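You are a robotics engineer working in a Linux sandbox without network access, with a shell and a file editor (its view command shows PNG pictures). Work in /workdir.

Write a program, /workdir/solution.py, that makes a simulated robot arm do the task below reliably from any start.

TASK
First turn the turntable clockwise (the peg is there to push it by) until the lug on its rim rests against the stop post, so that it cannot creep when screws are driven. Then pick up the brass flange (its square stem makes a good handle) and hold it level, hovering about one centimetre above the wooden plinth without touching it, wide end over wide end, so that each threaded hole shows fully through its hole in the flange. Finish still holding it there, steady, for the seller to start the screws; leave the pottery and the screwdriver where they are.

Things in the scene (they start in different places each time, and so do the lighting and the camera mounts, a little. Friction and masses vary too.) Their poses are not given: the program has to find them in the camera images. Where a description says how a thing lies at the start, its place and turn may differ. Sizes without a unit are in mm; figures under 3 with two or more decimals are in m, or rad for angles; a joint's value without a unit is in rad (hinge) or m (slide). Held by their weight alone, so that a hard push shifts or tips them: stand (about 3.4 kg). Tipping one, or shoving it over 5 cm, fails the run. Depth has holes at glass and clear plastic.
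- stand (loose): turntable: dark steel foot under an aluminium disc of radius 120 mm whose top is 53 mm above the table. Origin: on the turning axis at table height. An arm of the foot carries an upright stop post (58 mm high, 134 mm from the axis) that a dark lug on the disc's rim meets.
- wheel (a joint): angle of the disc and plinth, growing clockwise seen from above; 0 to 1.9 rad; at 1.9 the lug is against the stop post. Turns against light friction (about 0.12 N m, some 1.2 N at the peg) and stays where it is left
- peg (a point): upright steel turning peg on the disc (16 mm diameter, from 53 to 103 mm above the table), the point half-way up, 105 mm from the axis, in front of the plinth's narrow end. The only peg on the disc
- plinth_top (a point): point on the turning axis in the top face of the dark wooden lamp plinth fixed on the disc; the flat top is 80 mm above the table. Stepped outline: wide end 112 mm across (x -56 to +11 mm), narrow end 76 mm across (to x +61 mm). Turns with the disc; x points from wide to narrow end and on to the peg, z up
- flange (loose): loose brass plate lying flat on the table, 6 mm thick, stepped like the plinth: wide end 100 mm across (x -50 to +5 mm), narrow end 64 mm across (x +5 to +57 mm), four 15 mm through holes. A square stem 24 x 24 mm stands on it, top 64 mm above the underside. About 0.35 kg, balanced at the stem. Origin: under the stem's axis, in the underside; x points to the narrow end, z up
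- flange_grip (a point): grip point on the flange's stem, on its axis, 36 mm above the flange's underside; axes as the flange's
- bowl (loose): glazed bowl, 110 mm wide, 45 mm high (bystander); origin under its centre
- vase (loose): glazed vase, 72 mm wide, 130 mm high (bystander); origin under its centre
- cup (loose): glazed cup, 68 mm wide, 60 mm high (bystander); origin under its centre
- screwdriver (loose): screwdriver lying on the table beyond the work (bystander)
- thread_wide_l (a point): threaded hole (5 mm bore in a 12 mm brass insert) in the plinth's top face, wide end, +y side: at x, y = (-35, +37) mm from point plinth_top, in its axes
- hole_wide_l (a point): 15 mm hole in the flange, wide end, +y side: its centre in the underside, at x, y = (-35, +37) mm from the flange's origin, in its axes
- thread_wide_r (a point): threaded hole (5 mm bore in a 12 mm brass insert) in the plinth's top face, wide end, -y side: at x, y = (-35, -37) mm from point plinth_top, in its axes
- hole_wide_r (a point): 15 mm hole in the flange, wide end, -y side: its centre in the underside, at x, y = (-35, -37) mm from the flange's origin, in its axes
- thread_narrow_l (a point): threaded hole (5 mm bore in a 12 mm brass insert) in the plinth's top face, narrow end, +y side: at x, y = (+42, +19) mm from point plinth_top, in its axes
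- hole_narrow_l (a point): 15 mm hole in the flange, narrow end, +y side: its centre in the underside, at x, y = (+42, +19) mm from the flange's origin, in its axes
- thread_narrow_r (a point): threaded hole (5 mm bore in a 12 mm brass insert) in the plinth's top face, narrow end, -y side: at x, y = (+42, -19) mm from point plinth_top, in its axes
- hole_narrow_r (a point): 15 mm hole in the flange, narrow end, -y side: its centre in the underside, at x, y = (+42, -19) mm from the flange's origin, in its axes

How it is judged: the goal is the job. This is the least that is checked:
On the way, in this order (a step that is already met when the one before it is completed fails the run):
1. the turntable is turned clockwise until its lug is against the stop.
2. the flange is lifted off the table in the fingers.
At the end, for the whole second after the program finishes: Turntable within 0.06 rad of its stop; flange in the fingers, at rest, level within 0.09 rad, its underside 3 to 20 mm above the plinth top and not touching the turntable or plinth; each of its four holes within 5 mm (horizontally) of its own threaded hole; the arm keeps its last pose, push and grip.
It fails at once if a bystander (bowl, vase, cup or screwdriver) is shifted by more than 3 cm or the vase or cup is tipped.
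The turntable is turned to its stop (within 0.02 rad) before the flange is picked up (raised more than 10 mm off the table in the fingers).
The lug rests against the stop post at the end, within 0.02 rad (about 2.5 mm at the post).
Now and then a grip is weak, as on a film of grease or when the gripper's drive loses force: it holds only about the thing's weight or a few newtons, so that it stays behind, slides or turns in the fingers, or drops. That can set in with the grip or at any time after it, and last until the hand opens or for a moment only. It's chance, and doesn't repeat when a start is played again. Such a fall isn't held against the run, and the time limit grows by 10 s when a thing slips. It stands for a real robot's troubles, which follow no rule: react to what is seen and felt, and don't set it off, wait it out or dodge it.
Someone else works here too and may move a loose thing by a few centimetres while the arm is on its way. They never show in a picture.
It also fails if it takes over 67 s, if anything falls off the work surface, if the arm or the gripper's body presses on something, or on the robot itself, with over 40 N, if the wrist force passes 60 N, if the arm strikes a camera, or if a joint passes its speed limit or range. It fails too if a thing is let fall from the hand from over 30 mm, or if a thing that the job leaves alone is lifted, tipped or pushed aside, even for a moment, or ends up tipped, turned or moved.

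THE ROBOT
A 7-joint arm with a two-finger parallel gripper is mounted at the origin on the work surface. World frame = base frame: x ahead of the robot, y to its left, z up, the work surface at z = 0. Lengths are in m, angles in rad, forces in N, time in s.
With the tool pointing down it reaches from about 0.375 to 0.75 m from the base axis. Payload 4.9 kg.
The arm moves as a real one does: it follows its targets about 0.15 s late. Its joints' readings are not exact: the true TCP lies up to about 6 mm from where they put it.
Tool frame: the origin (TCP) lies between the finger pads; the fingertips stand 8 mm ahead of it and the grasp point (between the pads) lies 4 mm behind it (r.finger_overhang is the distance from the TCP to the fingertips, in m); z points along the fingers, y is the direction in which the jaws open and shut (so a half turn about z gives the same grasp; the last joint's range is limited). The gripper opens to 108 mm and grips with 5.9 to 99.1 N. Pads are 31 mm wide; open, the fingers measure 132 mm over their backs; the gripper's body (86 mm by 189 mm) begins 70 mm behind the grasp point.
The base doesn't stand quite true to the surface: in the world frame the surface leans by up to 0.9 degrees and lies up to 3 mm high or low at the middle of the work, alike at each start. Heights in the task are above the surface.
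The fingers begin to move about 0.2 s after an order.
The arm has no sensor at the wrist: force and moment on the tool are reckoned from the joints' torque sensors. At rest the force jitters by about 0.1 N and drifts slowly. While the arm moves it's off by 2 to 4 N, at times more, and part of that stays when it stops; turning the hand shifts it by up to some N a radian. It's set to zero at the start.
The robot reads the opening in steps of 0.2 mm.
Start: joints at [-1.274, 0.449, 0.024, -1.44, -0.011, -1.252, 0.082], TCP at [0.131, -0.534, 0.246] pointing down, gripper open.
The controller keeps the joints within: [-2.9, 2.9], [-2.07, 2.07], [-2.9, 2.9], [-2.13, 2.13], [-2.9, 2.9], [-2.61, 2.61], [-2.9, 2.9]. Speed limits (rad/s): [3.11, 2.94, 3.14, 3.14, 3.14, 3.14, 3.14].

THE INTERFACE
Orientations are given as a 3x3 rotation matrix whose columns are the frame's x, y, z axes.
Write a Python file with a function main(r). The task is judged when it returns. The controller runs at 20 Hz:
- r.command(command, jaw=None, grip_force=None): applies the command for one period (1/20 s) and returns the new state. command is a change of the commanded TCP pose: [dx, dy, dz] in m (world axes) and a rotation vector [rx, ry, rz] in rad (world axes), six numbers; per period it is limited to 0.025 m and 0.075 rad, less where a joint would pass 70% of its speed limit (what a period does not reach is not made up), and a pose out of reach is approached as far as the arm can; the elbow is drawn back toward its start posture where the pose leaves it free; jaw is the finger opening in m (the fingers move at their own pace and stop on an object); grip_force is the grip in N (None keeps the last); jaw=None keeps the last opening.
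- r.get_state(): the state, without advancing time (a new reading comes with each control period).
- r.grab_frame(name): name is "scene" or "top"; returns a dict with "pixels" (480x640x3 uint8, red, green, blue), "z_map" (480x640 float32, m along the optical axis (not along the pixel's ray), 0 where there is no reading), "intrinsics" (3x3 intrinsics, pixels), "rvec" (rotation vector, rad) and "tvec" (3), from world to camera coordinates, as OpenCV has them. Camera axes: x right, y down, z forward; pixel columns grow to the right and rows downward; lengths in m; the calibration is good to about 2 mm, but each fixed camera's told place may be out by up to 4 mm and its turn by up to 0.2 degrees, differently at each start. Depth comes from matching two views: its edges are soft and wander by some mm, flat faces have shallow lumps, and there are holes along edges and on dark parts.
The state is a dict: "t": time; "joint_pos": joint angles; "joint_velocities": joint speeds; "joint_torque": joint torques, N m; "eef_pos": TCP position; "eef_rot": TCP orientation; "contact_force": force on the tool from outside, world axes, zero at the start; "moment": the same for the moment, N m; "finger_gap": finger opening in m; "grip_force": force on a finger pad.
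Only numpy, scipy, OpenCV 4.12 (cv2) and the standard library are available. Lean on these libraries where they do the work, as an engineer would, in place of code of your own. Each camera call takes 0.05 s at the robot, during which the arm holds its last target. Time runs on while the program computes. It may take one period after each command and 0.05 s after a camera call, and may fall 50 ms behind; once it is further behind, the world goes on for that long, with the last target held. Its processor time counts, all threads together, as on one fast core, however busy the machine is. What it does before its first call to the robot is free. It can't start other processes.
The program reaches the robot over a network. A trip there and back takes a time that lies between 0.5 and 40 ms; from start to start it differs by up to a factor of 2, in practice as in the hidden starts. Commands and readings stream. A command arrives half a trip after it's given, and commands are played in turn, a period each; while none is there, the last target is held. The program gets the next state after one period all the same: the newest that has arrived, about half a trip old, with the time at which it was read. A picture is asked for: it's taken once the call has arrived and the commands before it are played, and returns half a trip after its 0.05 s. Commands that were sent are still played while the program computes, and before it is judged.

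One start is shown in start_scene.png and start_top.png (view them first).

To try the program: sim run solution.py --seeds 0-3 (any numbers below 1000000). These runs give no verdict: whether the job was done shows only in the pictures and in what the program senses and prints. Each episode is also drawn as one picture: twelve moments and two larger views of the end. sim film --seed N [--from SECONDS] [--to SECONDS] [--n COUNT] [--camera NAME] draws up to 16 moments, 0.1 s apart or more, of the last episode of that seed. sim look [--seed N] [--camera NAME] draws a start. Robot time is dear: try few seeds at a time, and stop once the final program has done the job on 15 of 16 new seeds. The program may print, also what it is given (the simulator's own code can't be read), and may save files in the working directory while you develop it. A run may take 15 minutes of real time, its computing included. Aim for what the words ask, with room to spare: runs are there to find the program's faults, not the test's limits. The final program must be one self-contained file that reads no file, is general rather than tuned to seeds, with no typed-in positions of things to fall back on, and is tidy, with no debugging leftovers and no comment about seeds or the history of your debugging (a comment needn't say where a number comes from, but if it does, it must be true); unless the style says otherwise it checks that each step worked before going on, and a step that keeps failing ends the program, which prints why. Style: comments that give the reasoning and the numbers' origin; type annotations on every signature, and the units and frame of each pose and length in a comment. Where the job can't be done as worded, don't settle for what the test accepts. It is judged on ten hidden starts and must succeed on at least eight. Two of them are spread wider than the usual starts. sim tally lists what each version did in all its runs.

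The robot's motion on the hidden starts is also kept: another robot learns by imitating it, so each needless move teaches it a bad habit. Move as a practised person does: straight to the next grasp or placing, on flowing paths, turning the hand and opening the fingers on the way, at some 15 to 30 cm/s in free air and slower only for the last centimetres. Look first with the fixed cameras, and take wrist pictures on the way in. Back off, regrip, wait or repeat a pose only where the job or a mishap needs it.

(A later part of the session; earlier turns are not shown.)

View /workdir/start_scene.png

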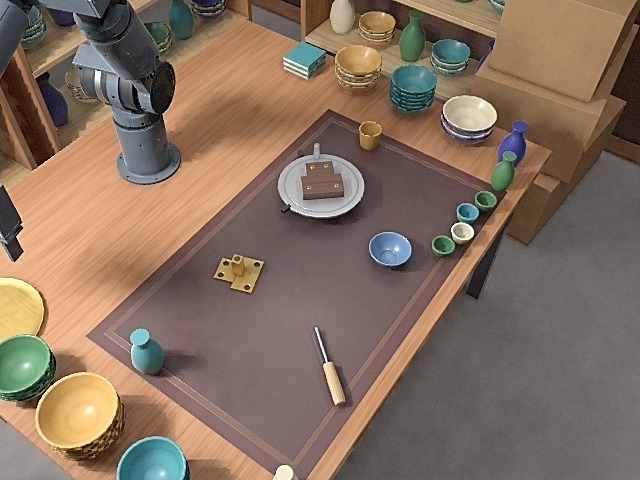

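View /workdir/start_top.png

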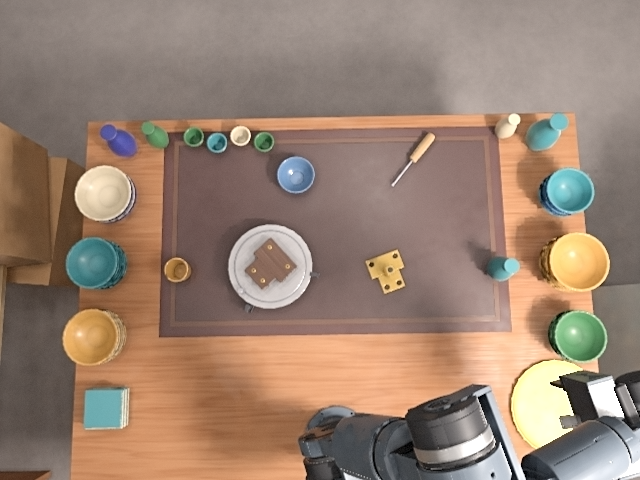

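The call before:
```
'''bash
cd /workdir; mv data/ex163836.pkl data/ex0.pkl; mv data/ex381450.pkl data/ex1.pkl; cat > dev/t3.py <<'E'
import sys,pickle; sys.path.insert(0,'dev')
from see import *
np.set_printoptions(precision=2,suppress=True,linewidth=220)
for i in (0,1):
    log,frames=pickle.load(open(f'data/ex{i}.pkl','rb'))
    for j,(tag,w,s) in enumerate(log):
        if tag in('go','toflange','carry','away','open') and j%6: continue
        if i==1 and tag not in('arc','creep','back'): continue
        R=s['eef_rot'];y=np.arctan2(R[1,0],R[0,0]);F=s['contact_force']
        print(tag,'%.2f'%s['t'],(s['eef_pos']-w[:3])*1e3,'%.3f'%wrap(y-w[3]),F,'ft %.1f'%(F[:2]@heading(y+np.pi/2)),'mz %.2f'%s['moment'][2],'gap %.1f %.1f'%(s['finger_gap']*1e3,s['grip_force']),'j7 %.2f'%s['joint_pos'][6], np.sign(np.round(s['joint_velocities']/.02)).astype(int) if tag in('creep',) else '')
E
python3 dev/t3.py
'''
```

```text
go 0.39 [-0.85 -0.84  0.06] -0.004 [ 0.   -0.23  0.03] ft -0.1 mz -0.02 gap 107.5 0.0 j7 0.08 
go 0.69 [-16.28 -15.68   0.84] -0.080 [-3.14 -0.1  -0.88] ft -3.1 mz 0.01 gap 98.5 0.0 j7 0.07 
go 0.99 [-32.83 -32.88   2.41] -0.168 [-1.07  0.1  -1.72] ft -0.9 mz 0.02 gap 60.0 0.0 j7 -0.02 
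go 1.29 [-34.58 -35.06   3.14] -0.180 [-4.55 -1.73 -0.4 ] ft -4.5 mz 0.03 gap 55.9 0.0 j7 -0.14 
go 1.59 [-34.5 -35.3   3.2] -0.181 [-4.79  0.54 -0.71] ft -2.0 mz 0.18 gap 55.9 0.0 j7 -0.25 
go 1.89 [-30.7  -38.75   3.09] -0.186 [-3.89 -0.71 -0.57] ft -1.5 mz 0.16 gap 55.9 0.0 j7 -0.36 
go 2.19 [-25.44 -42.47   3.08] -0.190 [-5.06 -3.64  0.17] ft -3.1 mz 0.21 gap 55.9 0.0 j7 -0.48 
go 2.49 [-19.52 -45.59   3.86] -0.191 [-5.8  -5.14 -2.53] ft -2.4 mz 0.31 gap 55.9 0.0 j7 -0.61 
go 2.79 [-14.17 -47.69   3.43] -0.188 [-5.34 -5.36  0.5 ] ft -0.4 mz 0.36 gap 55.9 0.0 j7 -0.73 
go 3.09 [-10.   -48.74   3.36] -0.184 [-6.13 -5.88 -0.94] ft 2.4 mz 0.42 gap 55.9 0.0 j7 -0.85 
go 3.39 [ -9.91 -48.84   3.58] -0.184 [-6.07 -7.29 -1.26] ft 4.4 mz 0.44 gap 55.9 0.0 j7 -0.98 
go 3.69 [ -9.1  -45.14  16.6 ] -0.170 [-3.92 -7.85 -1.25] ft 4.7 mz 0.39 gap 55.9 0.0 j7 -1.11 
go 3.99 [-2.13 -2.52 26.7 ] -0.018 [-3.22 -5.33  1.76] ft 4.8 mz 0.35 gap 55.9 0.0 j7 -1.21 
down 4.13 [-1.27  0.32 11.13] -0.001 [-1.04 -7.93 -1.37] ft 3.7 mz 0.36 gap 55.9 0.0 j7 -1.22 
down 4.18 [-1.22 -0.25 12.25] -0.000 [-2.74 -6.78 -1.92] ft 4.9 mz 0.29 gap 55.9 0.0 j7 -1.22 
down 4.23 [-0.57 -0.11 14.73] 0.000 [-0.95 -8.66  0.24] ft 3.8 mz 0.41 gap 55.9 0.0 j7 -1.22 
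down 4.28 [ 0.36  0.15 16.88] 0.001 [-2.06 -6.72 -0.85] ft 4.2 mz 0.32 gap 55.9 0.0 j7 -1.22 
down 4.33 [ 0.95 -0.1  17.99] 0.001 [-3.18 -6.96 -0.66] ft 5.4 mz 0.32 gap 55.9 0.0 j7 -1.22 
down 4.38 [ 0.97 -0.5  18.18] 0.000 [-3.27 -7.77 -0.65] ft 5.7 mz 0.34 gap 55.9 0.0 j7 -1.23 
down 4.43 [ 0.76 -0.77 17.88] -0.000 [-0.9  -5.85  0.41] ft 2.8 mz 0.27 gap 55.9 0.0 j7 -1.23 
down 4.48 [ 0.52 -0.8  17.47] -0.000 [-2.74 -5.81  1.55] ft 4.5 mz 0.27 gap 55.9 0.0 j7 -1.23 
down 4.53 [ 0.33 -0.65 17.13] -0.000 [-1.85 -7.24  0.28] ft 4.2 mz 0.35 gap 55.9 0.0 j7 -1.23 
down 4.58 [ 0.2  -0.44 16.9 ] -0.000 [-1.96 -7.41  0.37] ft 4.4 mz 0.36 gap 55.9 0.0 j7 -1.23 
down 4.63 [ 0.11 -0.29 16.73] 0.000 [-3.07 -6.73 -0.32] ft 5.2 mz 0.32 gap 55.9 0.0 j7 -1.24 
down 4.68 [ 0.07 -0.2  15.83] 0.000 [-2.02 -7.61  0.16] ft 4.5 mz 0.35 gap 55.9 0.0 j7 -1.24 
down 4.73 [ 0.04 -0.16 13.88] 0.000 [-1.95 -7.28 -0.68] ft 4.3 mz 0.33 gap 55.9 0.0 j7 -1.24 
down 4.78 [-0.03 -0.17 11.01] 0.000 [-3.11 -7.25 -0.47] ft 5.4 mz 0.34 gap 55.9 0.0 j7 -1.24 
down 4.83 [-0.17 -0.23  7.52] 0.000 [-1.4  -7.03 -0.67] ft 3.7 mz 0.32 gap 55.9 0.0 j7 -1.24 
arc 4.88 [-0.81 -0.35  4.27] 0.005 [-1.87 -6.55 -0.77] ft 4.0 mz 0.32 gap 55.9 0.0 j7 -1.25 
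arc 4.93 [-2.42 -0.61  2.01] 0.019 [-1.59 -5.59 -1.66] ft 3.4 mz 0.27 gap 55.9 0.0 j7 -1.25 
arc 4.98 [-5.2  -1.06  0.61] 0.040 [-2.91 -8.23 -1.25] ft 5.5 mz 0.40 gap 55.9 0.0 j7 -1.25 
arc 5.03 [-8.24 -1.34  0.19] 0.067 [-2.2  -7.61  0.32] ft 4.6 mz 0.36 gap 55.9 0.0 j7 -1.25 
arc 5.08 [-10.97  -1.16   0.42] 0.097 [-3.2  -6.67 -0.37] ft 5.2 mz 0.31 gap 55.9 0.0 j7 -1.24 
arc 5.13 [-13.79  -0.75   0.83] 0.128 [-3.17 -7.56 -0.69] ft 5.3 mz 0.36 gap 55.9 0.0 j7 -1.23 
arc 5.18 [-16.55  -0.21   1.12] 0.156 [-5.27 -8.53 -0.24] ft 7.4 mz 0.42 gap 55.9 0.0 j7 -1.21 
arc 5.23 [-18.54   0.59   1.21] 0.175 [-2.7  -6.59 -1.69] ft 4.2 mz 0.32 gap 55.9 0.0 j7 -1.19 
arc 5.28 [-19.7   1.6   1.2] 0.187 [-3.36 -7.1  -1.78] ft 4.7 mz 0.36 gap 55.9 0.0 j7 -1.15 
arc 5.33 [-20.2    2.71   1.09] 0.193 [-4.05 -5.3  -0.5 ] ft 4.8 mz 0.34 gap 56.1 3.3 j7 -1.12 
arc 5.38 [-21.02   3.76   0.82] 0.197 [-4.58 -5.2   1.45] ft 5.1 mz 0.29 gap 56.1 0.5 j7 -1.08 
arc 5.43 [-20.82   5.04   0.67] 0.199 [-5.1  -8.54  0.53] ft 5.5 mz 0.46 gap 56.1 0.9 j7 -1.04 
arc 5.48 [-20.5    6.29   0.58] 0.200 [-5.05 -6.44 -0.59] ft 5.0 mz 0.36 gap 56.1 0.9 j7 -1.00 
arc 5.53 [-20.17   7.49   0.51] 0.201 [-5.99 -6.04 -0.12] ft 5.6 mz 0.37 gap 56.1 0.9 j7 -0.96 
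arc 5.58 [-19.77   8.67   0.46] 0.201 [-7.56 -6.18  0.53] ft 6.7 mz 0.40 gap 56.1 0.9 j7 -0.92 
arc 5.63 [-19.29   9.8    0.43] 0.201 [-6.95 -4.54  1.48] ft 6.0 mz 0.33 gap 56.1 0.9 j7 -0.88 
arc 5.68 [-18.72  10.9    0.42] 0.201 [-7.61 -7.04 -0.05] ft 5.8 mz 0.48 gap 56.1 0.9 j7 -0.84 
arc 5.73 [-18.09  11.96   0.41] 0.201 [-7.34 -5.21  3.42] ft 5.5 mz 0.39 gap 56.1 0.9 j7 -0.80 
arc 5.78 [-17.41  12.96   0.4 ] 0.201 [-5.7  -4.82  1.74] ft 3.7 mz 0.33 gap 56.1 0.9 j7 -0.76 
arc 5.83 [-16.67  13.93   0.39] 0.201 [-5.59 -3.34  0.45] ft 3.8 mz 0.28 gap 56.1 0.9 j7 -0.72 
arc 5.88 [-15.88  14.85   0.38] 0.201 [-6.42 -5.7   1.94] ft 3.2 mz 0.39 gap 56.1 0.9 j7 -0.68 
arc 5.93 [-15.15  15.8    0.34] 0.202 [-6.7  -4.25  0.32] ft 3.7 mz 0.36 gap 56.1 0.8 j7 -0.64 
arc 5.98 [-14.46  16.79   0.27] 0.202 [-8.   -1.98  1.04] ft 5.7 mz 0.31 gap 56.1 0.9 j7 -0.59 
arc 6.03 [-13.66  17.7    0.2 ] 0.203 [-6.29 -3.88  0.4 ] ft 2.8 mz 0.33 gap 56.1 0.9 j7 -0.55 
arc 6.08 [-12.74  18.5    0.16] 0.203 [-8.17 -2.76 -1.45] ft 4.6 mz 0.36 gap 56.1 0.9 j7 -0.51 
arc 6.13 [-11.75  19.19   0.14] 0.203 [-8.63 -5.33  0.1 ] ft 2.8 mz 0.45 gap 56.1 0.9 j7 -0.47 
arc 6.18 [-10.6   19.54   0.12] 0.200 [-7.05 -4.02 -0.26] ft 2.1 mz 0.35 gap 56.1 0.9 j7 -0.43 
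arc 6.23 [-9.11 18.91  0.1 ] 0.188 [-8.12 -3.46 -0.06] ft 2.8 mz 0.38 gap 56.1 0.9 j7 -0.39 
arc 6.28 [-7.43 17.27  0.07] 0.168 [-7.82 -2.91  0.13] ft 2.6 mz 0.36 gap 56.1 0.8 j7 -0.35 
arc 6.33 [-5.67 14.75  0.05] 0.142 [-5.8  -2.82 -0.13] ft 1.1 mz 0.27 gap 56.1 0.8 j7 -0.31 
arc 6.38 [-4.05 11.65  0.03] 0.113 [-7.55 -3.56  1.52] ft 1.1 mz 0.36 gap 56.1 0.7 j7 -0.28 
creep 6.43 [-2.78  8.78  0.01] 0.086 [-5.75 -2.63 -0.2 ] ft 0.7 mz 0.26 gap 56.1 0.6 j7 -0.25 [-1  1 -1  1  1 -1  1]
creep 6.48 [-1.98  6.78  0.01] 0.068 [-6.64 -3.09  0.84] ft 0.5 mz 0.30 gap 56.1 0.6 j7 -0.23 [-1  1 -1  1  1 -1  1]
creep 6.53 [-1.57  5.67 -0.  ] 0.057 [-6.77 -3.52 -1.31] ft -0.0 mz 0.32 gap 56.1 0.5 j7 -0.21 [-1  1 -1  1  1 -1  1]
creep 6.58 [-1.4   5.29 -0.01] 0.051 [-7.21 -0.83 -0.69] ft 2.5 mz 0.32 gap 56.1 0.6 j7 -0.20 [-1  1 -1  1  1 -1  1]
creep 6.63 [-1.35  5.29 -0.  ] 0.048 [-7.41 -1.31 -0.93] ft 2.0 mz 0.32 gap 56.1 0.6 j7 -0.18 [-1  0 -1  1  1  0  1]
creep 6.68 [-1.32  5.38  0.02] 0.046 [-7.37 -0.51 -2.18] ft 2.6 mz 0.32 gap 56.1 0.6 j7 -0.17 [-1  0 -1  1  1  0  1]
creep 6.73 [-1.23  5.37  0.06] 0.045 [-6.74 -2.08 -2.59] ft 0.8 mz 0.31 gap 56.1 0.6 j7 -0.16 [-1  0 -1  0  1  0  1]
creep 6.78 [-1.11  5.26  0.1 ] 0.045 [-8.92 -2.34 -1.53] ft 1.4 mz 0.41 gap 56.1 0.6 j7 -0.15 [-1  0 -1  1  1  0  1]
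creep 6.83 [-0.97  5.08  0.13] 0.044 [-6.97 -1.43 -3.87] ft 1.4 mz 0.29 gap 56.1 0.6 j7 -0.14 [-1  0 -1  0  1  0  1]
creep 6.88 [-0.87  4.9   0.12] 0.044 [-5.68 -0.29 -1.6 ] ft 1.8 mz 0.24 gap 56.1 0.6 j7 -0.13 [-1  0 -1  0  1  0  1]
creep 6.93 [-0.77  4.75  0.13] 0.043 [-6.58 -1.09 -1.62] ft 1.4 mz 0.29 gap 56.1 0.6 j7 -0.12 [-1  0 -1  0  1  0  1]
creep 6.98 [-0.7   4.64  0.14] 0.043 [-8.12 -0.88 -2.87] ft 2.0 mz 0.35 gap 56.1 0.6 j7 -0.11 [-1  0 -1  0  1  0  1]
creep 7.03 [-0.63  4.56  0.13] 0.043 [-6.28 -2.68 -3.73] ft -0.4 mz 0.28 gap 56.1 0.6 j7 -0.10 [-1  0 -1  0  1  0  1]
creep 7.08 [-0.72  4.84  0.09] 0.043 [-8.15  2.12 -1.07] ft 4.7 mz 0.32 gap 56.1 2.2 j7 -0.09 [-1  0  0  0  1  0  1]
creep 7.13 [-0.8   5.27  0.07] 0.043 [-8.41  2.79  0.12] ft 5.3 mz 0.31 gap 56.1 2.1 j7 -0.08 [-1  0 -1  0  1  0  1]
creep 7.18 [-0.75  5.39  0.09] 0.043 [-6.63  2.63 -2.02] ft 4.5 mz 0.24 gap 56.1 2.0 j7 -0.07 [-1  0 -1  0  0  0  1]
creep 7.23 [-0.65  5.29  0.12] 0.043 [-5.47  2.66 -3.6 ] ft 4.1 mz 0.21 gap 56.1 1.9 j7 -0.07 [-1  0 -1  0  0  0  1]
creep 7.28 [-0.54  5.06  0.14] 0.043 [-5.66  1.   -2.9 ] ft 2.6 mz 0.23 gap 56.1 1.8 j7 -0.06 [-1  0 -1  0  1  0  1]
creep 7.33 [-0.4   4.84  0.16] 0.043 [-7.96  0.39 -4.47] ft 2.5 mz 0.32 gap 56.1 1.7 j7 -0.05 [-1  0 -1  0  1  0  1]
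creep 7.38 [-0.22  4.65  0.19] 0.043 [-6.1   0.3  -4.64] ft 1.9 mz 0.23 gap 56.1 1.6 j7 -0.04 [-1  0 -1  0  1  0  1]
creep 7.43 [-0.06  4.51  0.18] 0.043 [-5.93 -0.8  -4.87] ft 0.7 mz 0.23 gap 56.1 1.6 j7 -0.03 [-1  0 -1  0  1  0  1]
creep 7.48 [0.04 4.5  0.14] 0.043 [-5.79  1.51 -1.89] ft 2.8 mz 0.22 gap 56.1 1.9 j7 -0.02 [-1  0 -1  0  1  0  1]
creep 7.53 [0.12 4.6  0.08] 0.043 [-5.8   3.34  1.07] ft 4.6 mz 0.21 gap 56.1 2.2 j7 -0.01 [-1  0 -1  0  1  0  1]
creep 7.58 [0.19 4.73 0.02] 0.043 [-6.45  3.35  2.31] ft 4.6 mz 0.24 gap 56.1 2.4 j7 0.00 [-1  0 -1  0  1  0  1]
creep 7.63 [0.28 4.85 0.01] 0.043 [-7.62  4.36  3.11] ft 5.8 mz 0.29 gap 56.1 2.5 j7 0.01 [-1  0 -1 -1  1  0  1]
creep 7.68 [0.38 4.89 0.02] 0.043 [-7.28  3.58  3.06] ft 4.9 mz 0.27 gap 56.1 2.4 j7 0.02 [-1  0 -1 -1  1  1  1]
creep 7.73 [0.48 4.89 0.02] 0.043 [-6.73  4.53  1.54] ft 5.6 mz 0.26 gap 56.1 2.4 j7 0.03 [-1  0 -1 -1  1  1  1]
creep 7.78 [0.59 4.88 0.04] 0.043 [-6.23  5.18  1.85] ft 6.1 mz 0.26 gap 56.1 2.4 j7 0.04 [-1  0 -1 -1  1  1  1]
creep 7.83 [0.67 4.82 0.04] 0.043 [-6.13  3.47  3.79] ft 4.4 mz 0.25 gap 56.1 2.4 j7 0.05 [-1  0 -1 -1  1  1  1]
back 7.88 [0.48 1.33 0.05] 0.011 [-6.38  3.3   2.74] ft 4.2 mz 0.26 gap 56.1 2.4 j7 0.06 
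back 7.93 [ 0.33 -2.18  0.08] -0.020 [-4.32  3.44 -0.06] ft 4.0 mz 0.18 gap 56.1 2.3 j7 0.07 
back 7.98 [ 0.28 -5.23  0.11] -0.044 [-4.94  1.95  0.7 ] ft 2.6 mz 0.23 gap 56.1 2.1 j7 0.07 
back 8.03 [ 0.4  -7.62  0.16] -0.059 [-3.04  1.04 -0.26] ft 1.4 mz 0.16 gap 56.1 1.2 j7 0.07 
toflange 8.47 [ -0.74  -0.79 -13.5 ] -0.000 [-4.44 -3.35 -1.91] ft -2.5 mz 0.19 gap 56.1 0.0 j7 0.03 
toflange 8.77 [  6.36  15.43 -32.24] -0.015 [-5.02 -2.59 -2.31] ft -1.6 mz 0.24 gap 79.5 0.0 j7 0.04 
toflange 9.07 [17.98 40.53 -2.28] -0.036 [-5.02 -4.07  1.15] ft -2.8 mz 0.23 gap 80.0 0.0 j7 -0.06 
toflange 9.56 [10.67 21.98  2.14] -0.026 [-5.3  -2.2  -0.72] ft -0.5 mz 0.27 gap 80.0 0.0 j7 -0.27 
toflange 9.86 [17.91 42.4  -0.11] -0.035 [-6.86 -1.62 -0.66] ft 1.0 mz 0.32 gap 80.0 0.0 j7 -0.42 
toflange 10.16 [18.14 41.73  3.44] -0.037 [-5.69 -2.92 -0.99] ft -0.2 mz 0.29 gap 80.0 0.0 j7 -0.60 
toflange 10.46 [ 7.84 15.13 25.62] -0.016 [-4.56 -3.32 -1.24] ft -0.8 mz 0.22 gap 80.0 0.0 j7 -0.78 
down2 10.74 [0.01 1.32 6.32] 0.001 [-6.1  -2.64 -0.41] ft 0.7 mz 0.31 gap 80.0 0.0 j7 -0.83 
down2 10.79 [ 0.35  1.17 11.7 ] 0.002 [-6.63 -3.46  0.83] ft 0.2 mz 0.33 gap 80.0 0.0 j7 -0.83 
down2 10.84 [ 1.    0.78 16.87] 0.003 [-5.88 -2.48  2.58] ft 0.7 mz 0.31 gap 80.0 0.0 j7 -0.83 
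down2 10.89 [ 1.46  0.35 20.28] 0.003 [-5.16 -3.51  1.36] ft -0.5 mz 0.29 gap 80.0 0.0 j7 -0.83 
down2 10.94 [ 1.35  0.08 21.77] 0.003 [-5.41 -3.4  -0.55] ft -0.3 mz 0.30 gap 80.0 0.0 j7 -0.83 
down2 10.99 [ 0.9  -0.04 21.97] 0.002 [-4.38 -2.9  -0.71] ft -0.4 mz 0.23 gap 80.0 0.0 j7 -0.83 
down2 11.04 [ 0.44 -0.1  21.62] 0.002 [-5.64 -4.65  0.92] ft -1.3 mz 0.31 gap 80.0 0.0 j7 -0.83 
down2 11.09 [ 0.12 -0.12 21.18] 0.002 [-6.03 -4.06  0.01] ft -0.6 mz 0.32 gap 80.0 0.0 j7 -0.83 
down2 11.14 [-0.06 -0.18 20.89] 0.001 [-6.67 -3.59  0.88] ft 0.1 mz 0.34 gap 80.0 0.0 j7 -0.83 
down2 11.19 [-0.13 -0.23 20.77] 0.001 [-6.19 -2.99 -0.7 ] ft 0.4 mz 0.32 gap 80.0 0.0 j7 -0.83 
down2 11.24 [-0.12 -0.26 20.78] 0.000 [-6.8  -4.72 -0.86] ft -0.8 mz 0.38 gap 80.0 0.0 j7 -0.83 
down2 11.29 [-0.08 -0.27 20.41] 0.000 [-6.96 -4.37 -0.38] ft -0.4 mz 0.37 gap 80.0 0.0 j7 -0.83 
down2 11.34 [-0.04 -0.26 18.84] 0.000 [-7.14 -1.45 -0.65] ft 2.2 mz 0.36 gap 80.0 0.0 j7 -0.83 
down2 11.39 [-0.04 -0.23 16.12] 0.000 [-4.61 -3.14 -0.54] ft -0.5 mz 0.25 gap 80.0 0.0 j7 -0.83 
down2 11.44 [-0.14 -0.16 12.51] 0.000 [-5.99 -3.93 -0.66] ft -0.5 mz 0.34 gap 80.0 0.0 j7 -0.83 
down2 11.49 [-0.3  -0.09  8.39] 0.000 [-6.23 -2.87 -1.06] ft 0.5 mz 0.31 gap 80.0 0.0 j7 -0.83 
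close 11.63 [-0.44 -0.03  1.05] -0.000 [-6.54 -3.75  0.54] ft -0.1 mz 0.34 gap 80.0 0.0 j7 -0.83 
close 11.68 [-0.25 -0.1   0.51] -0.000 [-5.26 -3.65  0.17] ft -0.6 mz 0.29 gap 80.0 0.0 j7 -0.83 
close 11.73 [-0.01 -0.19  0.47] -0.000 [-4.33 -4.07  0.16] ft -1.5 mz 0.26 gap 80.0 0.0 j7 -0.83 
close 11.78 [ 0.13 -0.25  0.47] -0.000 [-4.22 -3.95 -0.18] ft -1.4 mz 0.26 gap 80.0 0.0 j7 -0.83 
close 11.83 [ 0.19 -0.26  0.47] -0.000 [-4.51 -3.8  -0.51] ft -1.1 mz 0.25 gap 79.8 0.0 j7 -0.83 
close 11.88 [ 0.2  -0.26  0.46] -0.000 [-4.47 -3.93 -0.44] ft -1.3 mz 0.25 gap 76.3 0.0 j7 -0.83 
close 11.93 [ 0.19 -0.25  0.46] -0.000 [-4.06 -3.75 -0.41] ft -1.3 mz 0.23 gap 71.0 0.0 j7 -0.83 
close 11.98 [ 0.19 -0.25  0.46] -0.000 [-4.01 -3.86 -0.4 ] ft -1.4 mz 0.23 gap 64.7 0.0 j7 -0.83 
close 12.03 [ 0.18 -0.24  0.46] -0.000 [-4.07 -4.09 -0.75] ft -1.6 mz 0.25 gap 58.3 0.0 j7 -0.83 
close 12.08 [ 0.17 -0.24  0.47] -0.000 [-4.24 -3.99 -0.47] ft -1.4 mz 0.24 gap 51.6 0.0 j7 -0.83 
close 12.13 [ 0.16 -0.23  0.47] -0.000 [-4.25 -3.92 -0.71] ft -1.4 mz 0.24 gap 44.9 0.0 j7 -0.83 
close 12.18 [ 0.14 -0.23  0.48] -0.000 [-4.18 -3.78 -0.8 ] ft -1.3 mz 0.24 gap 38.5 0.0 j7 -0.83 
close 12.23 [ 0.12 -0.22  0.45] -0.000 [-4.19 -3.65 -0.4 ] ft -1.2 mz 0.25 gap 31.8 0.0 j7 -0.83 
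close 12.28 [ 0.2  -0.31  0.41] -0.000 [-4.12 -4.22  0.51] ft -1.7 mz 0.30 gap 25.2 0.6 j7 -0.83 
close 12.33 [ 0.22 -0.29  0.39] -0.000 [-5.27 -2.69  2.63] ft 0.2 mz 0.28 gap 23.9 50.0 j7 -0.83 
close 12.38 [ 0.21 -0.3   0.39] -0.000 [-5.19 -2.6   2.63] ft 0.2 mz 0.27 gap 23.9 50.0 j7 -0.83 
close 12.43 [ 0.21 -0.3   0.39] -0.000 [-5.09 -2.66  4.01] ft 0.1 mz 0.25 gap 23.9 50.0 j7 -0.83 
close 12.48 [ 0.21 -0.3   0.39] -0.000 [-4.18 -3.    4.33] ft -0.6 mz 0.25 gap 23.9 50.0 j7 -0.83 
close 12.53 [ 0.21 -0.3   0.38] -0.000 [-3.76 -2.97  4.95] ft -0.8 mz 0.24 gap 23.9 50.0 j7 -0.83 
close 12.58 [ 0.21 -0.3   0.38] 0.000 [-3.68 -3.07  5.3 ] ft -0.9 mz 0.24 gap 23.9 50.0 j7 -0.83 
close 12.63 [ 0.21 -0.3   0.38] -0.000 [-4.22 -2.77  6.24] ft -0.4 mz 0.25 gap 23.9 50.0 j7 -0.83 
close 12.68 [ 0.2  -0.3   0.38] 0.000 [-4.   -2.84  5.65] ft -0.5 mz 0.25 gap 23.9 50.0 j7 -0.83 
lift 12.93 [ 0.21 -0.3  -0.45] -0.000 [-4.07 -2.82  5.84] ft -0.5 mz 0.24 gap 23.9 50.0 j7 -0.83 
lift 12.97 [ 0.21 -0.3  -2.05] 0.000 [-4.08 -2.8   5.64] ft -0.5 mz 0.24 gap 23.9 50.0 j7 -0.83 
lift 13.03 [ 0.21 -0.3  -5.07] -0.000 [-3.62 -3.57  3.33] ft -1.4 mz 0.24 gap 23.9 50.0 j7 -0.83 
lift 13.07 [-0.06 -0.17 -9.28] 0.000 [-3.2  -2.85 -1.82] ft -0.9 mz 0.24 gap 23.9 50.0 j7 -0.83 
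lift 13.12 [ -1.1    0.29 -14.22] -0.000 [-5.94 -3.64 -5.38] ft -0.3 mz 0.31 gap 23.9 50.0 j7 -0.83 
lift 13.18 [ -1.93   0.6  -19.08] -0.000 [-6.43 -2.75 -6.39] ft 0.7 mz 0.31 gap 23.9 50.0 j7 -0.83 
lift 13.22 [ -1.93   0.58 -23.43] -0.000 [-5.6  -4.87 -7.33] ft -1.5 mz 0.30 gap 23.9 50.0 j7 -0.83 
lift 13.28 [ -1.5    0.41 -27.37] -0.000 [-5.41 -5.78 -7.42] ft -2.4 mz 0.33 gap 23.9 50.0 j7 -0.83 
lift 13.32 [ -1.04   0.22 -31.12] -0.000 [-7.51 -4.22 -6.19] ft -0.0 mz 0.40 gap 23.9 50.0 j7 -0.83 
lift 13.38 [ -0.69   0.06 -34.21] -0.000 [-5.37 -1.76 -8.  ] ft 1.1 mz 0.27 gap 23.9 50.0 j7 -0.83 
lift 13.43 [ -0.5   -0.06 -36.29] -0.000 [-5.77 -2.58 -7.66] ft 0.5 mz 0.30 gap 23.9 50.0 j7 -0.83 
lift 13.47 [ -0.41  -0.13 -37.5 ] -0.000 [-4.96 -3.33 -6.33] ft -0.5 mz 0.25 gap 23.9 50.0 j7 -0.83 
lift 13.53 [ -0.3   -0.24 -38.04] 0.000 [-6.03 -2.1  -5.69] ft 1.1 mz 0.30 gap 23.9 50.0 j7 -0.83 
< truncated lines 151-164 >
....000 [-1.03  0.95 -3.87] ft -0.9 mz 0.03 gap 23.9 50.0 j7 1.55 
down3 16.05 [ 0.19 -0.05  8.3 ] -0.000 [-1.49  0.43 -4.1 ] ft -1.4 mz 0.00 gap 23.9 50.0 j7 1.55 
down3 16.10 [ 0.17 -0.03  7.71] -0.000 [-0.79  0.95 -4.59] ft -0.6 mz 0.03 gap 23.9 50.0 j7 1.55 
down3 16.15 [ 0.13 -0.11  5.97] -0.000 [-0.76  0.04 -5.95] ft -0.7 mz 0.00 gap 23.9 50.0 j7 1.55 
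hold 16.20 [ 0.03 -0.2   3.78] -0.000 [-0.18 -0.47 -4.4 ] ft -0.2 mz -0.02 gap 23.9 50.0 j7 1.56 
hold 16.25 [-0.12 -0.28  1.98] -0.000 [-1.   -0.19 -2.84] ft -1.0 mz -0.01 gap 23.9 50.0 j7 1.56 
hold 16.30 [-0.22 -0.31  0.83] -0.000 [-1.19  0.02 -4.62] ft -1.2 mz 0.00 gap 23.9 50.0 j7 1.56 
hold 16.35 [-0.25 -0.34 -0.01] -0.000 [-3.34 -0.32 -3.26] ft -3.4 mz -0.05 gap 23.9 50.0 j7 1.56 
hold 16.40 [-0.27 -0.34 -0.5 ] -0.000 [-2.31 -0.08 -5.01] ft -2.3 mz -0.02 gap 23.9 50.0 j7 1.57 
fix 16.55 [-0.34 -0.48 -0.28] 0.001 [-0.22  1.41 -5.18] ft -0.0 mz 0.05 gap 23.9 50.0 j7 1.57 
fix 16.60 [-1.02 -1.39 -0.05] 0.002 [-0.45  1.33 -5.04] ft -0.3 mz 0.06 gap 23.9 50.0 j7 1.57 
fix 16.65 [-2.03 -2.93  0.12] 0.004 [-1.24  1.6  -5.66] ft -1.0 mz 0.07 gap 23.9 50.0 j7 1.57 
fix 16.70 [-2.61 -3.81  0.13] 0.005 [-1.82  1.23 -5.51] ft -1.6 mz 0.07 gap 23.9 50.0 j7 1.58 
fix 16.75 [-2.51 -3.5   0.01] 0.004 [-1.86  0.9  -6.24] ft -1.7 mz 0.04 gap 23.9 50.0 j7 1.58 
hold 16.80 [-1.71 -2.33  0.24] 0.003 [-0.42 -0.14 -6.9 ] ft -0.4 mz -0.01 gap 23.9 50.0 j7 1.59 
hold 16.85 [-0.79 -1.13  0.52] 0.002 [-0.86  1.01 -3.78] ft -0.7 mz 0.02 gap 23.9 50.0 j7 1.59 
hold 16.90 [-0.2  -0.35  0.53] 0.002 [ 1.24 -1.08 -4.36] ft 1.1 mz -0.07 gap 23.9 50.0 j7 1.59 
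hold 16.95 [-0.04 -0.07  0.25] 0.001 [-0.33 -2.15 -6.19] ft -0.6 mz -0.12 gap 23.9 50.0 j7 1.60 
hold 17.00 [ 0.14 -0.02  0.01] 0.001 [-0.13 -2.19 -5.33] ft -0.4 mz -0.11 gap 23.9 50.0 j7 1.60 
fix 17.15 [ 0.2   0.29 -0.11] 0.003 [-0.98 -0.84 -4.34] ft -1.1 mz -0.03 gap 23.9 50.0 j7 1.61 
fix 17.20 [ 0.24  0.71 -0.02] 0.005 [-0.64 -0.44 -4.8 ] ft -0.7 mz -0.02 gap 23.9 50.0 j7 1.61 
hold 17.25 [0.18 0.5  0.08] 0.004 [-1.43 -0.73 -5.21] ft -1.5 mz -0.05 gap 23.9 50.0 j7 1.61 
hold 17.30 [0.13 0.18 0.1 ] 0.003 [-0.22 -0.64 -5.51] ft -0.3 mz -0.02 gap 23.9 50.0 j7 1.61 
hold 17.35 [ 0.04 -0.09  0.1 ] 0.002 [-0.25 -1.22 -5.39] ft -0.4 mz -0.05 gap 23.9 50.0 j7 1.61 
hold 17.40 [-0.03 -0.2   0.1 ] 0.001 [-0.59 -1.79 -5.6 ] ft -0.8 mz -0.09 gap 23.9 50.0 j7 1.61 
hold 17.45 [-0.04 -0.19  0.12] 0.000 [-0.88 -2.3  -5.64] ft -1.2 mz -0.12 gap 23.9 50.0 j7 1.62 
fix 17.59 [-0.2  -0.1   0.17] -0.001 [-1.28 -2.32 -7.17] ft -1.6 mz -0.13 gap 23.9 50.0 j7 1.62 
fix 17.64 [-0.39 -0.12  0.2 ] -0.002 [-1.36 -2.65 -7.44] ft -1.7 mz -0.14 gap 23.9 50.0 j7 1.62 
hold 17.69 [-0.32 -0.26  0.21] -0.002 [-1.82 -1.55 -6.95] ft -2.0 mz -0.09 gap 23.9 50.0 j7 1.62 
hold 17.74 [-0.2  -0.37  0.2 ] -0.002 [-2.63 -0.63 -6.31] ft -2.7 mz -0.04 gap 23.9 50.0 j7 1.62 
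hold 17.79 [-0.1  -0.32  0.14] -0.001 [-2.11  0.14 -6.1 ] ft -2.1 mz -0.01 gap 23.9 50.0 j7 1.62 
hold 17.84 [-0.04 -0.19  0.09] -0.000 [-2.1   0.9  -6.08] ft -2.0 mz 0.02 gap 23.9 50.0 j7 1.63 
hold 17.89 [-0.03 -0.11  0.07] -0.000 [-1.59  0.85 -6.71] ft -1.5 mz 0.02 gap 23.9 50.0 j7 1.63 
hold 17.94 [-0.03 -0.1   0.08] -0.000 [-1.41  0.39 -6.49] ft -1.4 mz 0.01 gap 23.9 50.0 j7 1.63 
touch 18.44 [ 0.03 -0.22  0.47] -0.000 [-0.87 -0.51 -5.81] ft -0.9 mz -0.04 gap 23.9 50.0 j7 1.63 
touch 18.49 [ 0.03 -0.2   0.76] -0.000 [-0.73 -0.39 -5.46] ft -0.8 mz -0.02 gap 23.9 50.0 j7 1.63 
touch 18.54 [ 0.04 -0.22  0.97] -0.000 [-0.49 -0.17 -4.94] ft -0.5 mz -0.01 gap 23.9 50.0 j7 1.63 
touch 18.59 [ 0.04 -0.22  1.06] -0.000 [-0.54 -0.36 -5.13] ft -0.6 mz -0.02 gap 23.9 50.0 j7 1.63 
touch 18.64 [-0.   -0.15  1.09] 0.000 [-1.37  0.2  -5.62] ft -1.3 mz 0.01 gap 23.9 50.0 j7 1.64 
touch 18.69 [-0.03 -0.08  1.1 ] 0.000 [-1.57  0.55 -5.65] ft -1.5 mz 0.01 gap 23.9 50.0 j7 1.64 
touch 18.74 [-0.03 -0.06  1.12] 0.000 [-2.25  0.23 -6.17] ft -2.2 mz -0.00 gap 23.9 50.0 j7 1.64 
touch 18.79 [-0.02 -0.1   1.15] 0.000 [-1.21  0.82 -6.06] ft -1.1 mz 0.04 gap 23.9 50.0 j7 1.64 
touch 18.84 [-0.   -0.15  1.17] 0.000 [-1.29  0.3  -6.11] ft -1.2 mz 0.01 gap 23.9 50.0 j7 1.64 
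touch 18.89 [ 0.01 -0.19  1.19] -0.000 [ 0.47 -0.97 -5.32] ft 0.3 mz -0.05 gap 23.9 50.0 j7 1.64 
touch 18.94 [ 0.02 -0.22  1.2 ] -0.000 [ 0.76 -1.12 -5.69] ft 0.6 mz -0.02 gap 23.9 50.0 j7 1.64 
touch 18.99 [ 0.02 -0.22  1.2 ] -0.000 [ 0.2  -1.16 -6.  ] ft 0.1 mz -0.05 gap 23.9 50.0 j7 1.64 
touch 19.04 [ 0.02 -0.21  1.2 ] -0.000 [ 0.95 -1.48 -5.5 ] ft 0.8 mz -0.07 gap 23.9 50.0 j7 1.65 
touch 19.09 [ 0.01 -0.2   1.2 ] -0.000 [ 1.21 -1.19 -5.32] ft 1.1 mz -0.03 gap 23.9 50.0 j7 1.65 
touch 19.14 [ 0.02 -0.2   1.21] -0.000 [ 0.46 -0.09 -5.29] ft 0.4 mz -0.00 gap 23.9 50.0 j7 1.65 
touch 19.19 [ 0.02 -0.19  1.21] -0.000 [-0.78  0.94 -5.57] ft -0.7 mz 0.04 gap 23.9 50.0 j7 1.65 
touch 19.24 [ 0.02 -0.19  1.2 ] -0.000 [-0.37  1.46 -4.83] ft -0.2 mz 0.08 gap 23.9 50.0 j7 1.65 
touch 19.29 [ 0.02 -0.19  1.2 ] -0.000 [-0.35  1.02 -5.88] ft -0.2 mz 0.05 gap 23.9 50.0 j7 1.65 
touch 19.34 [ 0.02 -0.19  1.2 ] -0.000 [-1.32  0.42 -6.01] ft -1.3 mz 0.00 gap 23.9 50.0 j7 1.65 
touch 19.39 [ 0.02 -0.19  1.21] -0.000 [-1.24  0.1  -6.02] ft -1.2 mz -0.01 gap 23.9 50.0 j7 1.65 
touch 19.44 [ 0.02 -0.19  1.21] -0.000 [-0.6   0.1  -6.14] ft -0.6 mz -0.00 gap 23.9 50.0 j7 1.65 
touch 19.49 [ 0.01 -0.19  1.21] -0.000 [-0.03  0.48 -5.24] ft 0.0 mz 0.04 gap 23.9 50.0 j7 1.66 
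touch 19.54 [ 0.02 -0.19  1.21] -0.000 [ 0.93  1.19 -4.61] ft 1.1 mz 0.08 gap 23.9 50.0 j7 1.66 
touch 19.59 [ 0.01 -0.19  1.21] -0.000 [ 0.97  2.17 -4.5 ] ft 1.2 mz 0.11 gap 23.9 50.0 j7 1.66 
touch 19.64 [ 0.01 -0.18  1.2 ] -0.000 [ 0.56  2.32 -3.64] ft 0.9 mz 0.11 gap 23.9 50.0 j7 1.66 
touch 19.69 [ 0.02 -0.19  1.21] -0.000 [ 0.39  1.2  -2.85] ft 0.5 mz 0.07 gap 23.9 50.0 j7 1.66 
touch 19.74 [ 0.01 -0.19  1.21] -0.000 [-0.01  1.48 -3.31] ft 0.2 mz 0.08 gap 23.9 50.0 j7 1.66 
touch 19.79 [ 0.01 -0.19  1.2 ] -0.000 [-0.37  1.05 -3.49] ft -0.2 mz 0.05 gap 23.9 50.0 j7 1.66 
touch 19.84 [ 0.02 -0.18  1.21] -0.000 [-0.21  1.19 -4.17] ft -0.1 mz 0.04 gap 23.9 50.0 j7 1.66 
touch 19.89 [ 0.02 -0.18  1.21] -0.000 [-0.38  1.15 -4.06] ft -0.2 mz 0.05 gap 23.9 50.0 j7 1.66 
touch 19.94 [ 0.02 -0.18  1.21] -0.000 [-0.43  1.13 -3.67] ft -0.3 mz 0.05 gap 23.9 50.0 j7 1.66 
touch 19.99 [ 0.02 -0.19  1.21] -0.000 [ 0.11  1.14 -3.03] ft 0.3 mz 0.05 gap 23.9 50.0 j7 1.66 
touch 20.04 [ 0.01 -0.19  1.21] -0.000 [-0.61  2.08 -3.22] ft -0.3 mz 0.09 gap 23.9 50.0 j7 1.67 
touch 20.09 [ 0.01 -0.19  1.2 ] -0.000 [ 0.08  2.61 -3.83] ft 0.4 mz 0.12 gap 23.9 50.0 j7 1.67 
touch 20.14 [ 0.01 -0.19  1.21] -0.000 [-0.39  2.3  -3.92] ft -0.1 mz 0.12 gap 23.9 50.0 j7 1.67 
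touch 20.19 [ 0.02 -0.18  1.22] -0.000 [ 0.05  1.51 -3.84] ft 0.2 mz 0.07 gap 23.9 50.0 j7 1.67 
touch 20.24 [ 0.04 -0.2   1.26] 0.000 [-0.35  0.51 -2.43] ft -0.3 mz 0.05 gap 23.9 50.0 j7 1.67 
touch 20.29 [ 0.07 -0.25  1.47] -0.000 [-1.49  0.75  3.28] ft -1.4 mz 0.03 gap 23.9 50.0 j7 1.67 
t 20.34 [ 0.08 -0.25  1.47] -0.000 [-2.37  0.56  6.  ] ft -2.3 mz 0.02 gap 23.9 50.0 j7 1.67 
t 20.39 [ 0.07 -0.26  1.46] -0.000 [-3.32  0.56  9.61] ft -3.2 mz 0.02 gap 23.9 50.0 j7 1.67 
t 20.44 [ 0.08 -0.26  1.45] -0.000 [-3.3   0.71 10.2 ] ft -3.2 mz -0.01 gap 23.9 50.0 j7 1.67 
t 20.49 [ 0.08 -0.25  1.46] -0.000 [-3.6   0.56 10.44] ft -3.5 mz -0.00 gap 23.9 50.0 j7 1.67 
open 20.73 [ 0.08 -0.27  1.46] -0.000 [-3.45  1.11 11.05] ft -3.3 mz 0.01 gap 23.9 50.0 j7 1.67 
open 21.03 [ 0.35 -0.15  0.56] -0.000 [-0.58  1.06 -0.87] ft -0.4 mz 0.05 gap 45.6 0.0 j7 1.68 
open 21.33 [-0.06 -0.22 -0.11] -0.000 [-1.    1.39  0.75] ft -0.8 mz 0.06 gap 69.9 0.0 j7 1.68 
away 21.63 [ -0.57  -0.34 -13.41] -0.000 [-0.38  0.32 -4.1 ] ft -0.3 mz 0.01 gap 70.1 0.0 j7 1.68 
away 21.93 [ -0.15  -0.21 -38.63] -0.000 [-1.15  0.86 -1.73] ft -1.0 mz 0.03 gap 70.1 0.0 j7 1.69 
away 22.23 [ 22.71 -37.17 -16.03] -0.006 [-1.51 -1.68  1.61] ft -1.7 mz -0.02 gap 70.1 0.0 j7 1.72 
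away 22.53 [ 26.73 -43.23   1.56] -0.002 [-1.29 -1.01 -0.54] ft -1.4 mz -0.06 gap 70.1 0.0 j7 1.85 
away 22.83 [ 26.74 -43.05   1.68] -0.002 [-1.09  0.07 -0.95] ft -1.1 mz -0.01 gap 70.1 0.0 j7 2.01 
away 23.13 [ 26.66 -43.11   1.99] -0.001 [ 1.99  0.95 -2.68] ft 2.1 mz 0.06 gap 70.1 0.0 j7 2.18 
away 23.43 [ 18.96 -30.31   2.13] 0.000 [-1.25  0.92  0.36] ft -1.1 mz 0.01 gap 70.1 0.0 j7 2.33 
away 23.73 [ 5.03 -8.02  1.29] 0.001 [ 0.26 -0.71 -1.88] ft 0.2 mz -0.05 gap 70.1 0.0 j7 2.42 
t 23.78 [ 3.08 -4.92  0.94] 0.001 [ 0.31  0.47 -1.29] ft 0.4 mz -0.00 gap 70.1 0.0 j7 2.43 
t 23.83 [ 1.78 -2.88  0.65] 0.000 [ 0.88  0.46 -2.3 ] ft 0.9 mz 0.01 gap 70.1 0.0 j7 2.43 
t 23.88 [ 0.94 -1.59  0.46] 0.000 [-0.33 -0.04 -1.54] ft -0.3 mz -0.02 gap 70.1 0.0 j7 2.43 
t 23.93 [ 0.47 -0.88  0.36] 0.000 [ 0.18  1.58 -1.87] ft 0.4 mz 0.07 gap 70.1 0.0 j7 2.44 
arc 4.54 [-0.65 -0.68  3.89] 0.006 [-3.6   4.57 -0.97] ft -0.5 mz 0.08 gap 55.9 0.0 j7 -1.97 
arc 4.59 [-2.15 -1.43  1.77] 0.019 [-4.09  4.41  0.4 ] ft -0.0 mz 0.16 gap 55.9 0.0 j7 -1.98 
arc 4.64 [-4.66 -2.61  0.54] 0.040 [-4.11  3.16  1.63] ft 0.8 mz 0.15 gap 55.9 0.0 j7 -1.98 
arc 4.69 [-7.2  -3.99  0.23] 0.066 [-4.3   4.21  0.53] ft 0.3 mz 0.12 gap 55.9 0.0 j7 -1.98 
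arc 4.74 [-9.41 -5.28  0.43] 0.094 [-3.18  4.56  0.25] ft -0.7 mz 0.05 gap 55.9 0.0 j7 -1.97 
arc 4.79 [-11.81  -6.4    0.77] 0.123 [-2.54  4.33  0.24] ft -0.9 mz 0.01 gap 55.9 0.0 j7 -1.95 
arc 4.84 [-14.42  -7.14   0.98] 0.150 [-3.21  3.21  1.21] ft 0.5 mz 0.11 gap 55.9 0.0 j7 -1.93 
arc 4.89 [-16.45  -7.21   1.08] 0.168 [-5.12  3.72  0.58] ft 1.9 mz 0.26 gap 55.9 0.0 j7 -1.89 
arc 4.94 [-17.76  -6.72   1.09] 0.178 [-1.58  3.59  0.87] ft -0.7 mz 0.04 gap 55.9 0.0 j7 -1.86 
arc 4.99 [-18.53  -5.87   1.05] 0.185 [-3.4   4.38  0.08] ft 0.6 mz 0.15 gap 55.9 0.0 j7 -1.81 
arc 5.04 [-19.72  -5.15   0.87] 0.188 [-7.24  5.83  2.93] ft 3.6 mz 0.14 gap 56.1 1.5 j7 -1.77 
arc 5.09 [-20.19  -3.98   0.72] 0.190 [-5.33  4.91  2.96] ft 2.7 mz 0.15 gap 56.1 1.0 j7 -1.72 
arc 5.14 [-20.37  -2.64   0.63] 0.191 [-4.09  6.66  2.53] ft 1.3 mz 0.07 gap 56.1 0.9 j7 -1.68 
arc 5.19 [-20.49  -1.31   0.58] 0.192 [-4.74  5.12  1.58] ft 2.8 mz 0.15 gap 56.1 0.9 j7 -1.63 
arc 5.24 [-20.57  -0.01   0.53] 0.192 [-6.62  5.71  0.35] ft 4.8 mz 0.31 gap 56.1 1.0 j7 -1.59 
arc 5.29 [-20.58   1.26   0.49] 0.192 [-6.29  5.23  1.81] ft 5.0 mz 0.29 gap 56.1 1.0 j7 -1.54 
arc 5.34 [-20.51   2.5    0.45] 0.193 [-5.47  5.58  1.03] ft 4.5 mz 0.26 gap 56.1 1.0 j7 -1.50 
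arc 5.39 [-20.36   3.73   0.42] 0.193 [-4.38  6.43  1.23] ft 3.7 mz 0.19 gap 56.1 1.0 j7 -1.45 
arc 5.44 [-20.13   4.94   0.39] 0.193 [-5.01  6.97  1.87] ft 4.6 mz 0.30 gap 56.1 1.0 j7 -1.41 
arc 5.49 [-19.82   6.12   0.37] 0.193 [-4.57  7.98  0.02] ft 4.6 mz 0.32 gap 56.1 1.0 j7 -1.36 
arc 5.54 [-19.19   7.14   0.35] 0.190 [-2.97  6.84 -0.32] ft 3.4 mz 0.19 gap 56.1 1.0 j7 -1.32 
arc 5.59 [-17.65   7.67   0.33] 0.178 [-6.23  9.75  0.03] ft 7.3 mz 0.55 gap 56.1 1.0 j7 -1.28 
arc 5.64 [-15.32   7.56   0.29] 0.159 [-3.73  8.1  -0.35] ft 5.1 mz 0.36 gap 56.1 0.9 j7 -1.23 
arc 5.69 [-12.47   6.79   0.21] 0.134 [-2.94  7.37  0.42] ft 4.5 mz 0.32 gap 56.1 0.8 j7 -1.19 
arc 5.74 [-9.47  5.51  0.07] 0.106 [-2.83  6.52  1.7 ] ft 4.4 mz 0.32 gap 56.1 0.7 j7 -1.16 
creep 5.79 [-6.95  4.21 -0.09] 0.081 [-2.51  7.46  1.04] ft 4.6 mz 0.39 gap 56.1 0.7 j7 -1.13 [ 1  1 -1  1  1 -1  1]
creep 5.84 [-5.3  3.3 -0.2] 0.064 [-3.01  7.29  1.36] ft 5.2 mz 0.45 gap 56.1 0.6 j7 -1.11 [ 0  1 -1  1  1 -1  1]
creep 5.89 [-4.39  2.84 -0.23] 0.054 [-2.65  8.64  0.24] ft 5.5 mz 0.46 gap 56.1 0.6 j7 -1.09 [ 0  1 -1  1  1 -1  1]
creep 5.94 [-4.    2.7  -0.19] 0.048 [-2.95  6.82 -0.72] ft 5.2 mz 0.41 gap 56.1 0.6 j7 -1.08 [ 0  1 -1  1  1 -1  1]
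creep 5.99 [-3.96  2.71 -0.1 ] 0.045 [-5.16  6.31 -0.61] ft 7.2 mz 0.55 gap 56.1 0.6 j7 -1.07 [ 0  1 -1  1  1 -1  1]
creep 6.04 [-3.95  2.82  0.04] 0.044 [-1.52  6.07 -0.95] ft 3.8 mz 0.35 gap 56.1 0.6 j7 -1.06 [ 0  1 -1  1  1 -1  1]
creep 6.09 [-3.85  2.95  0.2 ] 0.043 [-2.32  7.09 -1.6 ] ft 5.0 mz 0.45 gap 56.1 0.6 j7 -1.05 [ 0  1 -1  1  1 -1  1]
creep 6.14 [-3.7   3.04  0.31] 0.043 [-4.31  6.67 -2.43] ft 6.7 mz 0.54 gap 56.1 0.6 j7 -1.04 [ 0  1 -1  1  1 -1  1]
creep 6.19 [-3.56  3.09  0.35] 0.042 [-3.89  7.01 -2.36] ft 6.5 mz 0.53 gap 56.1 0.6 j7 -1.03 [ 0  1 -1  1  1 -1  1]
creep 6.24 [-3.44  3.12  0.34] 0.042 [-3.07  7.49 -0.07] ft 6.0 mz 0.50 gap 56.1 0.7 j7 -1.02 [ 0  1 -1  1  1 -1  1]
creep 6.29 [-3.33  3.16  0.34] 0.042 [-4.04  8.89 -1.16] ft 7.6 mz 0.59 gap 56.1 0.7 j7 -1.01 [-1  1 -1  1  1 -1  1]
creep 6.34 [-3.2   3.2   0.34] 0.041 [-3.17  7.19 -1.17] ft 6.1 mz 0.42 gap 56.1 0.7 j7 -1.00 [-1  1 -1  1  1 -1  1]
creep 6.39 [-3.11  3.22  0.34] 0.041 [-3.9   8.53  1.67] ft 7.4 mz 0.54 gap 56.1 0.7 j7 -0.99 [-1  1 -1  1  1 -1  1]
creep 6.44 [-3.08  3.17  0.34] 0.041 [-1.33  9.27  0.63] ft 5.6 mz 0.45 gap 56.1 0.7 j7 -0.98 [-1  1 -1  1  1 -1  1]
creep 6.49 [-3.07  3.09  0.32] 0.041 [ 0.64  6.67 -0.1 ] ft 2.7 mz 0.17 gap 56.1 0.7 j7 -0.97 [-1  1 -1  1  1 -1  1]
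creep 6.54 [-3.07  3.03  0.29] 0.041 [-0.64  9.66 -0.36] ft 5.4 mz 0.42 gap 56.1 0.7 j7 -0.96 [-1  1 -1  1  1 -1  1]
creep 6.59 [-3.06  2.97  0.27] 0.041 [-0.72  7.72  0.27] ft 4.6 mz 0.33 gap 56.1 0.7 j7 -0.95 [-1  1 -1  1  1 -1  1]
creep 6.64 [-3.24  3.03  0.22] 0.041 [-1.71 10.31  2.41] ft 6.8 mz 0.43 gap 56.1 1.6 j7 -0.94 [-1  1 -1  1  1 -1  1]
creep 6.69 [-3.55  3.18  0.18] 0.041 [-4.43  9.66  3.72] ft 8.9 mz 0.47 gap 56.1 1.9 j7 -0.93 [-1  1 -1  1  1 -1  1]
creep 6.74 [-3.53  3.17  0.2 ] 0.041 [-3.61  8.14  2.52] ft 7.4 mz 0.38 gap 56.1 1.8 j7 -0.92 [-1  1 -1  1  1 -1  1]
creep 6.79 [-3.38  3.09  0.21] 0.041 [-2.48  9.05  1.45] ft 7.0 mz 0.42 gap 56.1 1.8 j7 -0.91 [-1  1 -1  1  1 -1  1]
creep 6.84 [-3.25  3.03  0.22] 0.041 [-3.53 10.18  0.77] ft 8.6 mz 0.53 gap 56.1 1.8 j7 -0.90 [-1  1 -1  1  1 -1  1]
creep 6.89 [-3.16  3.01  0.23] 0.041 [-4.05  8.36  2.44] ft 8.1 mz 0.45 gap 56.1 1.8 j7 -0.89 [-1  1 -1  1  1 -1  1]
creep 6.94 [-3.09  3.01  0.23] 0.041 [-1.96  9.6   4.11] ft 7.2 mz 0.42 gap 56.1 1.8 j7 -0.88 [-1  1 -1  1  1 -1  1]
creep 6.99 [-3.02  3.03  0.24] 0.041 [-1.76  8.63  4.05] ft 6.5 mz 0.34 gap 56.1 1.8 j7 -0.87 [-1  1 -1  1  1 -1  1]
creep 7.04 [-2.96  3.05  0.24] 0.041 [-2.93  8.06  1.79] ft 7.2 mz 0.38 gap 56.1 1.9 j7 -0.86 [-1  1 -1  1  1 -1  1]
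creep 7.09 [-2.89  3.08  0.24] 0.041 [-4.47  8.58  3.34] ft 8.8 mz 0.51 gap 56.1 1.9 j7 -0.85 [-1  1 -1  1  1 -1  1]
creep 7.14 [-2.83  3.13  0.24] 0.041 [-4.74  8.32  4.22] ft 8.9 mz 0.50 gap 56.1 1.9 j7 -0.84 [-1  1 -1  1  1 -1  1]
creep 7.19 [-2.76  3.17  0.25] 0.041 [-3.44  7.8   3.71] ft 7.6 mz 0.37 gap 56.1 1.9 j7 -0.83 [-1  1 -1  1  1 -1  1]
back 7.24 [-0.58  0.54  0.25] 0.009 [-4.36  8.78  3.5 ] ft 9.0 mz 0.50 gap 56.1 1.9 j7 -0.82 
back 7.29 [ 1.62 -2.06  0.21] -0.021 [-3.57  8.48  4.26] ft 8.2 mz 0.46 gap 56.1 1.8 j7 -0.81 
back 7.34 [ 3.29 -4.14  0.02] -0.044 [-2.51  9.5   3.06] ft 8.1 mz 0.45 gap 56.1 1.5 j7 -0.81 
back 7.39 [ 4.47 -5.8  -0.31] -0.057 [-0.61  4.84  0.35] ft 3.6 mz 0.42 gap 56.1 0.0 j7 -0.82
```

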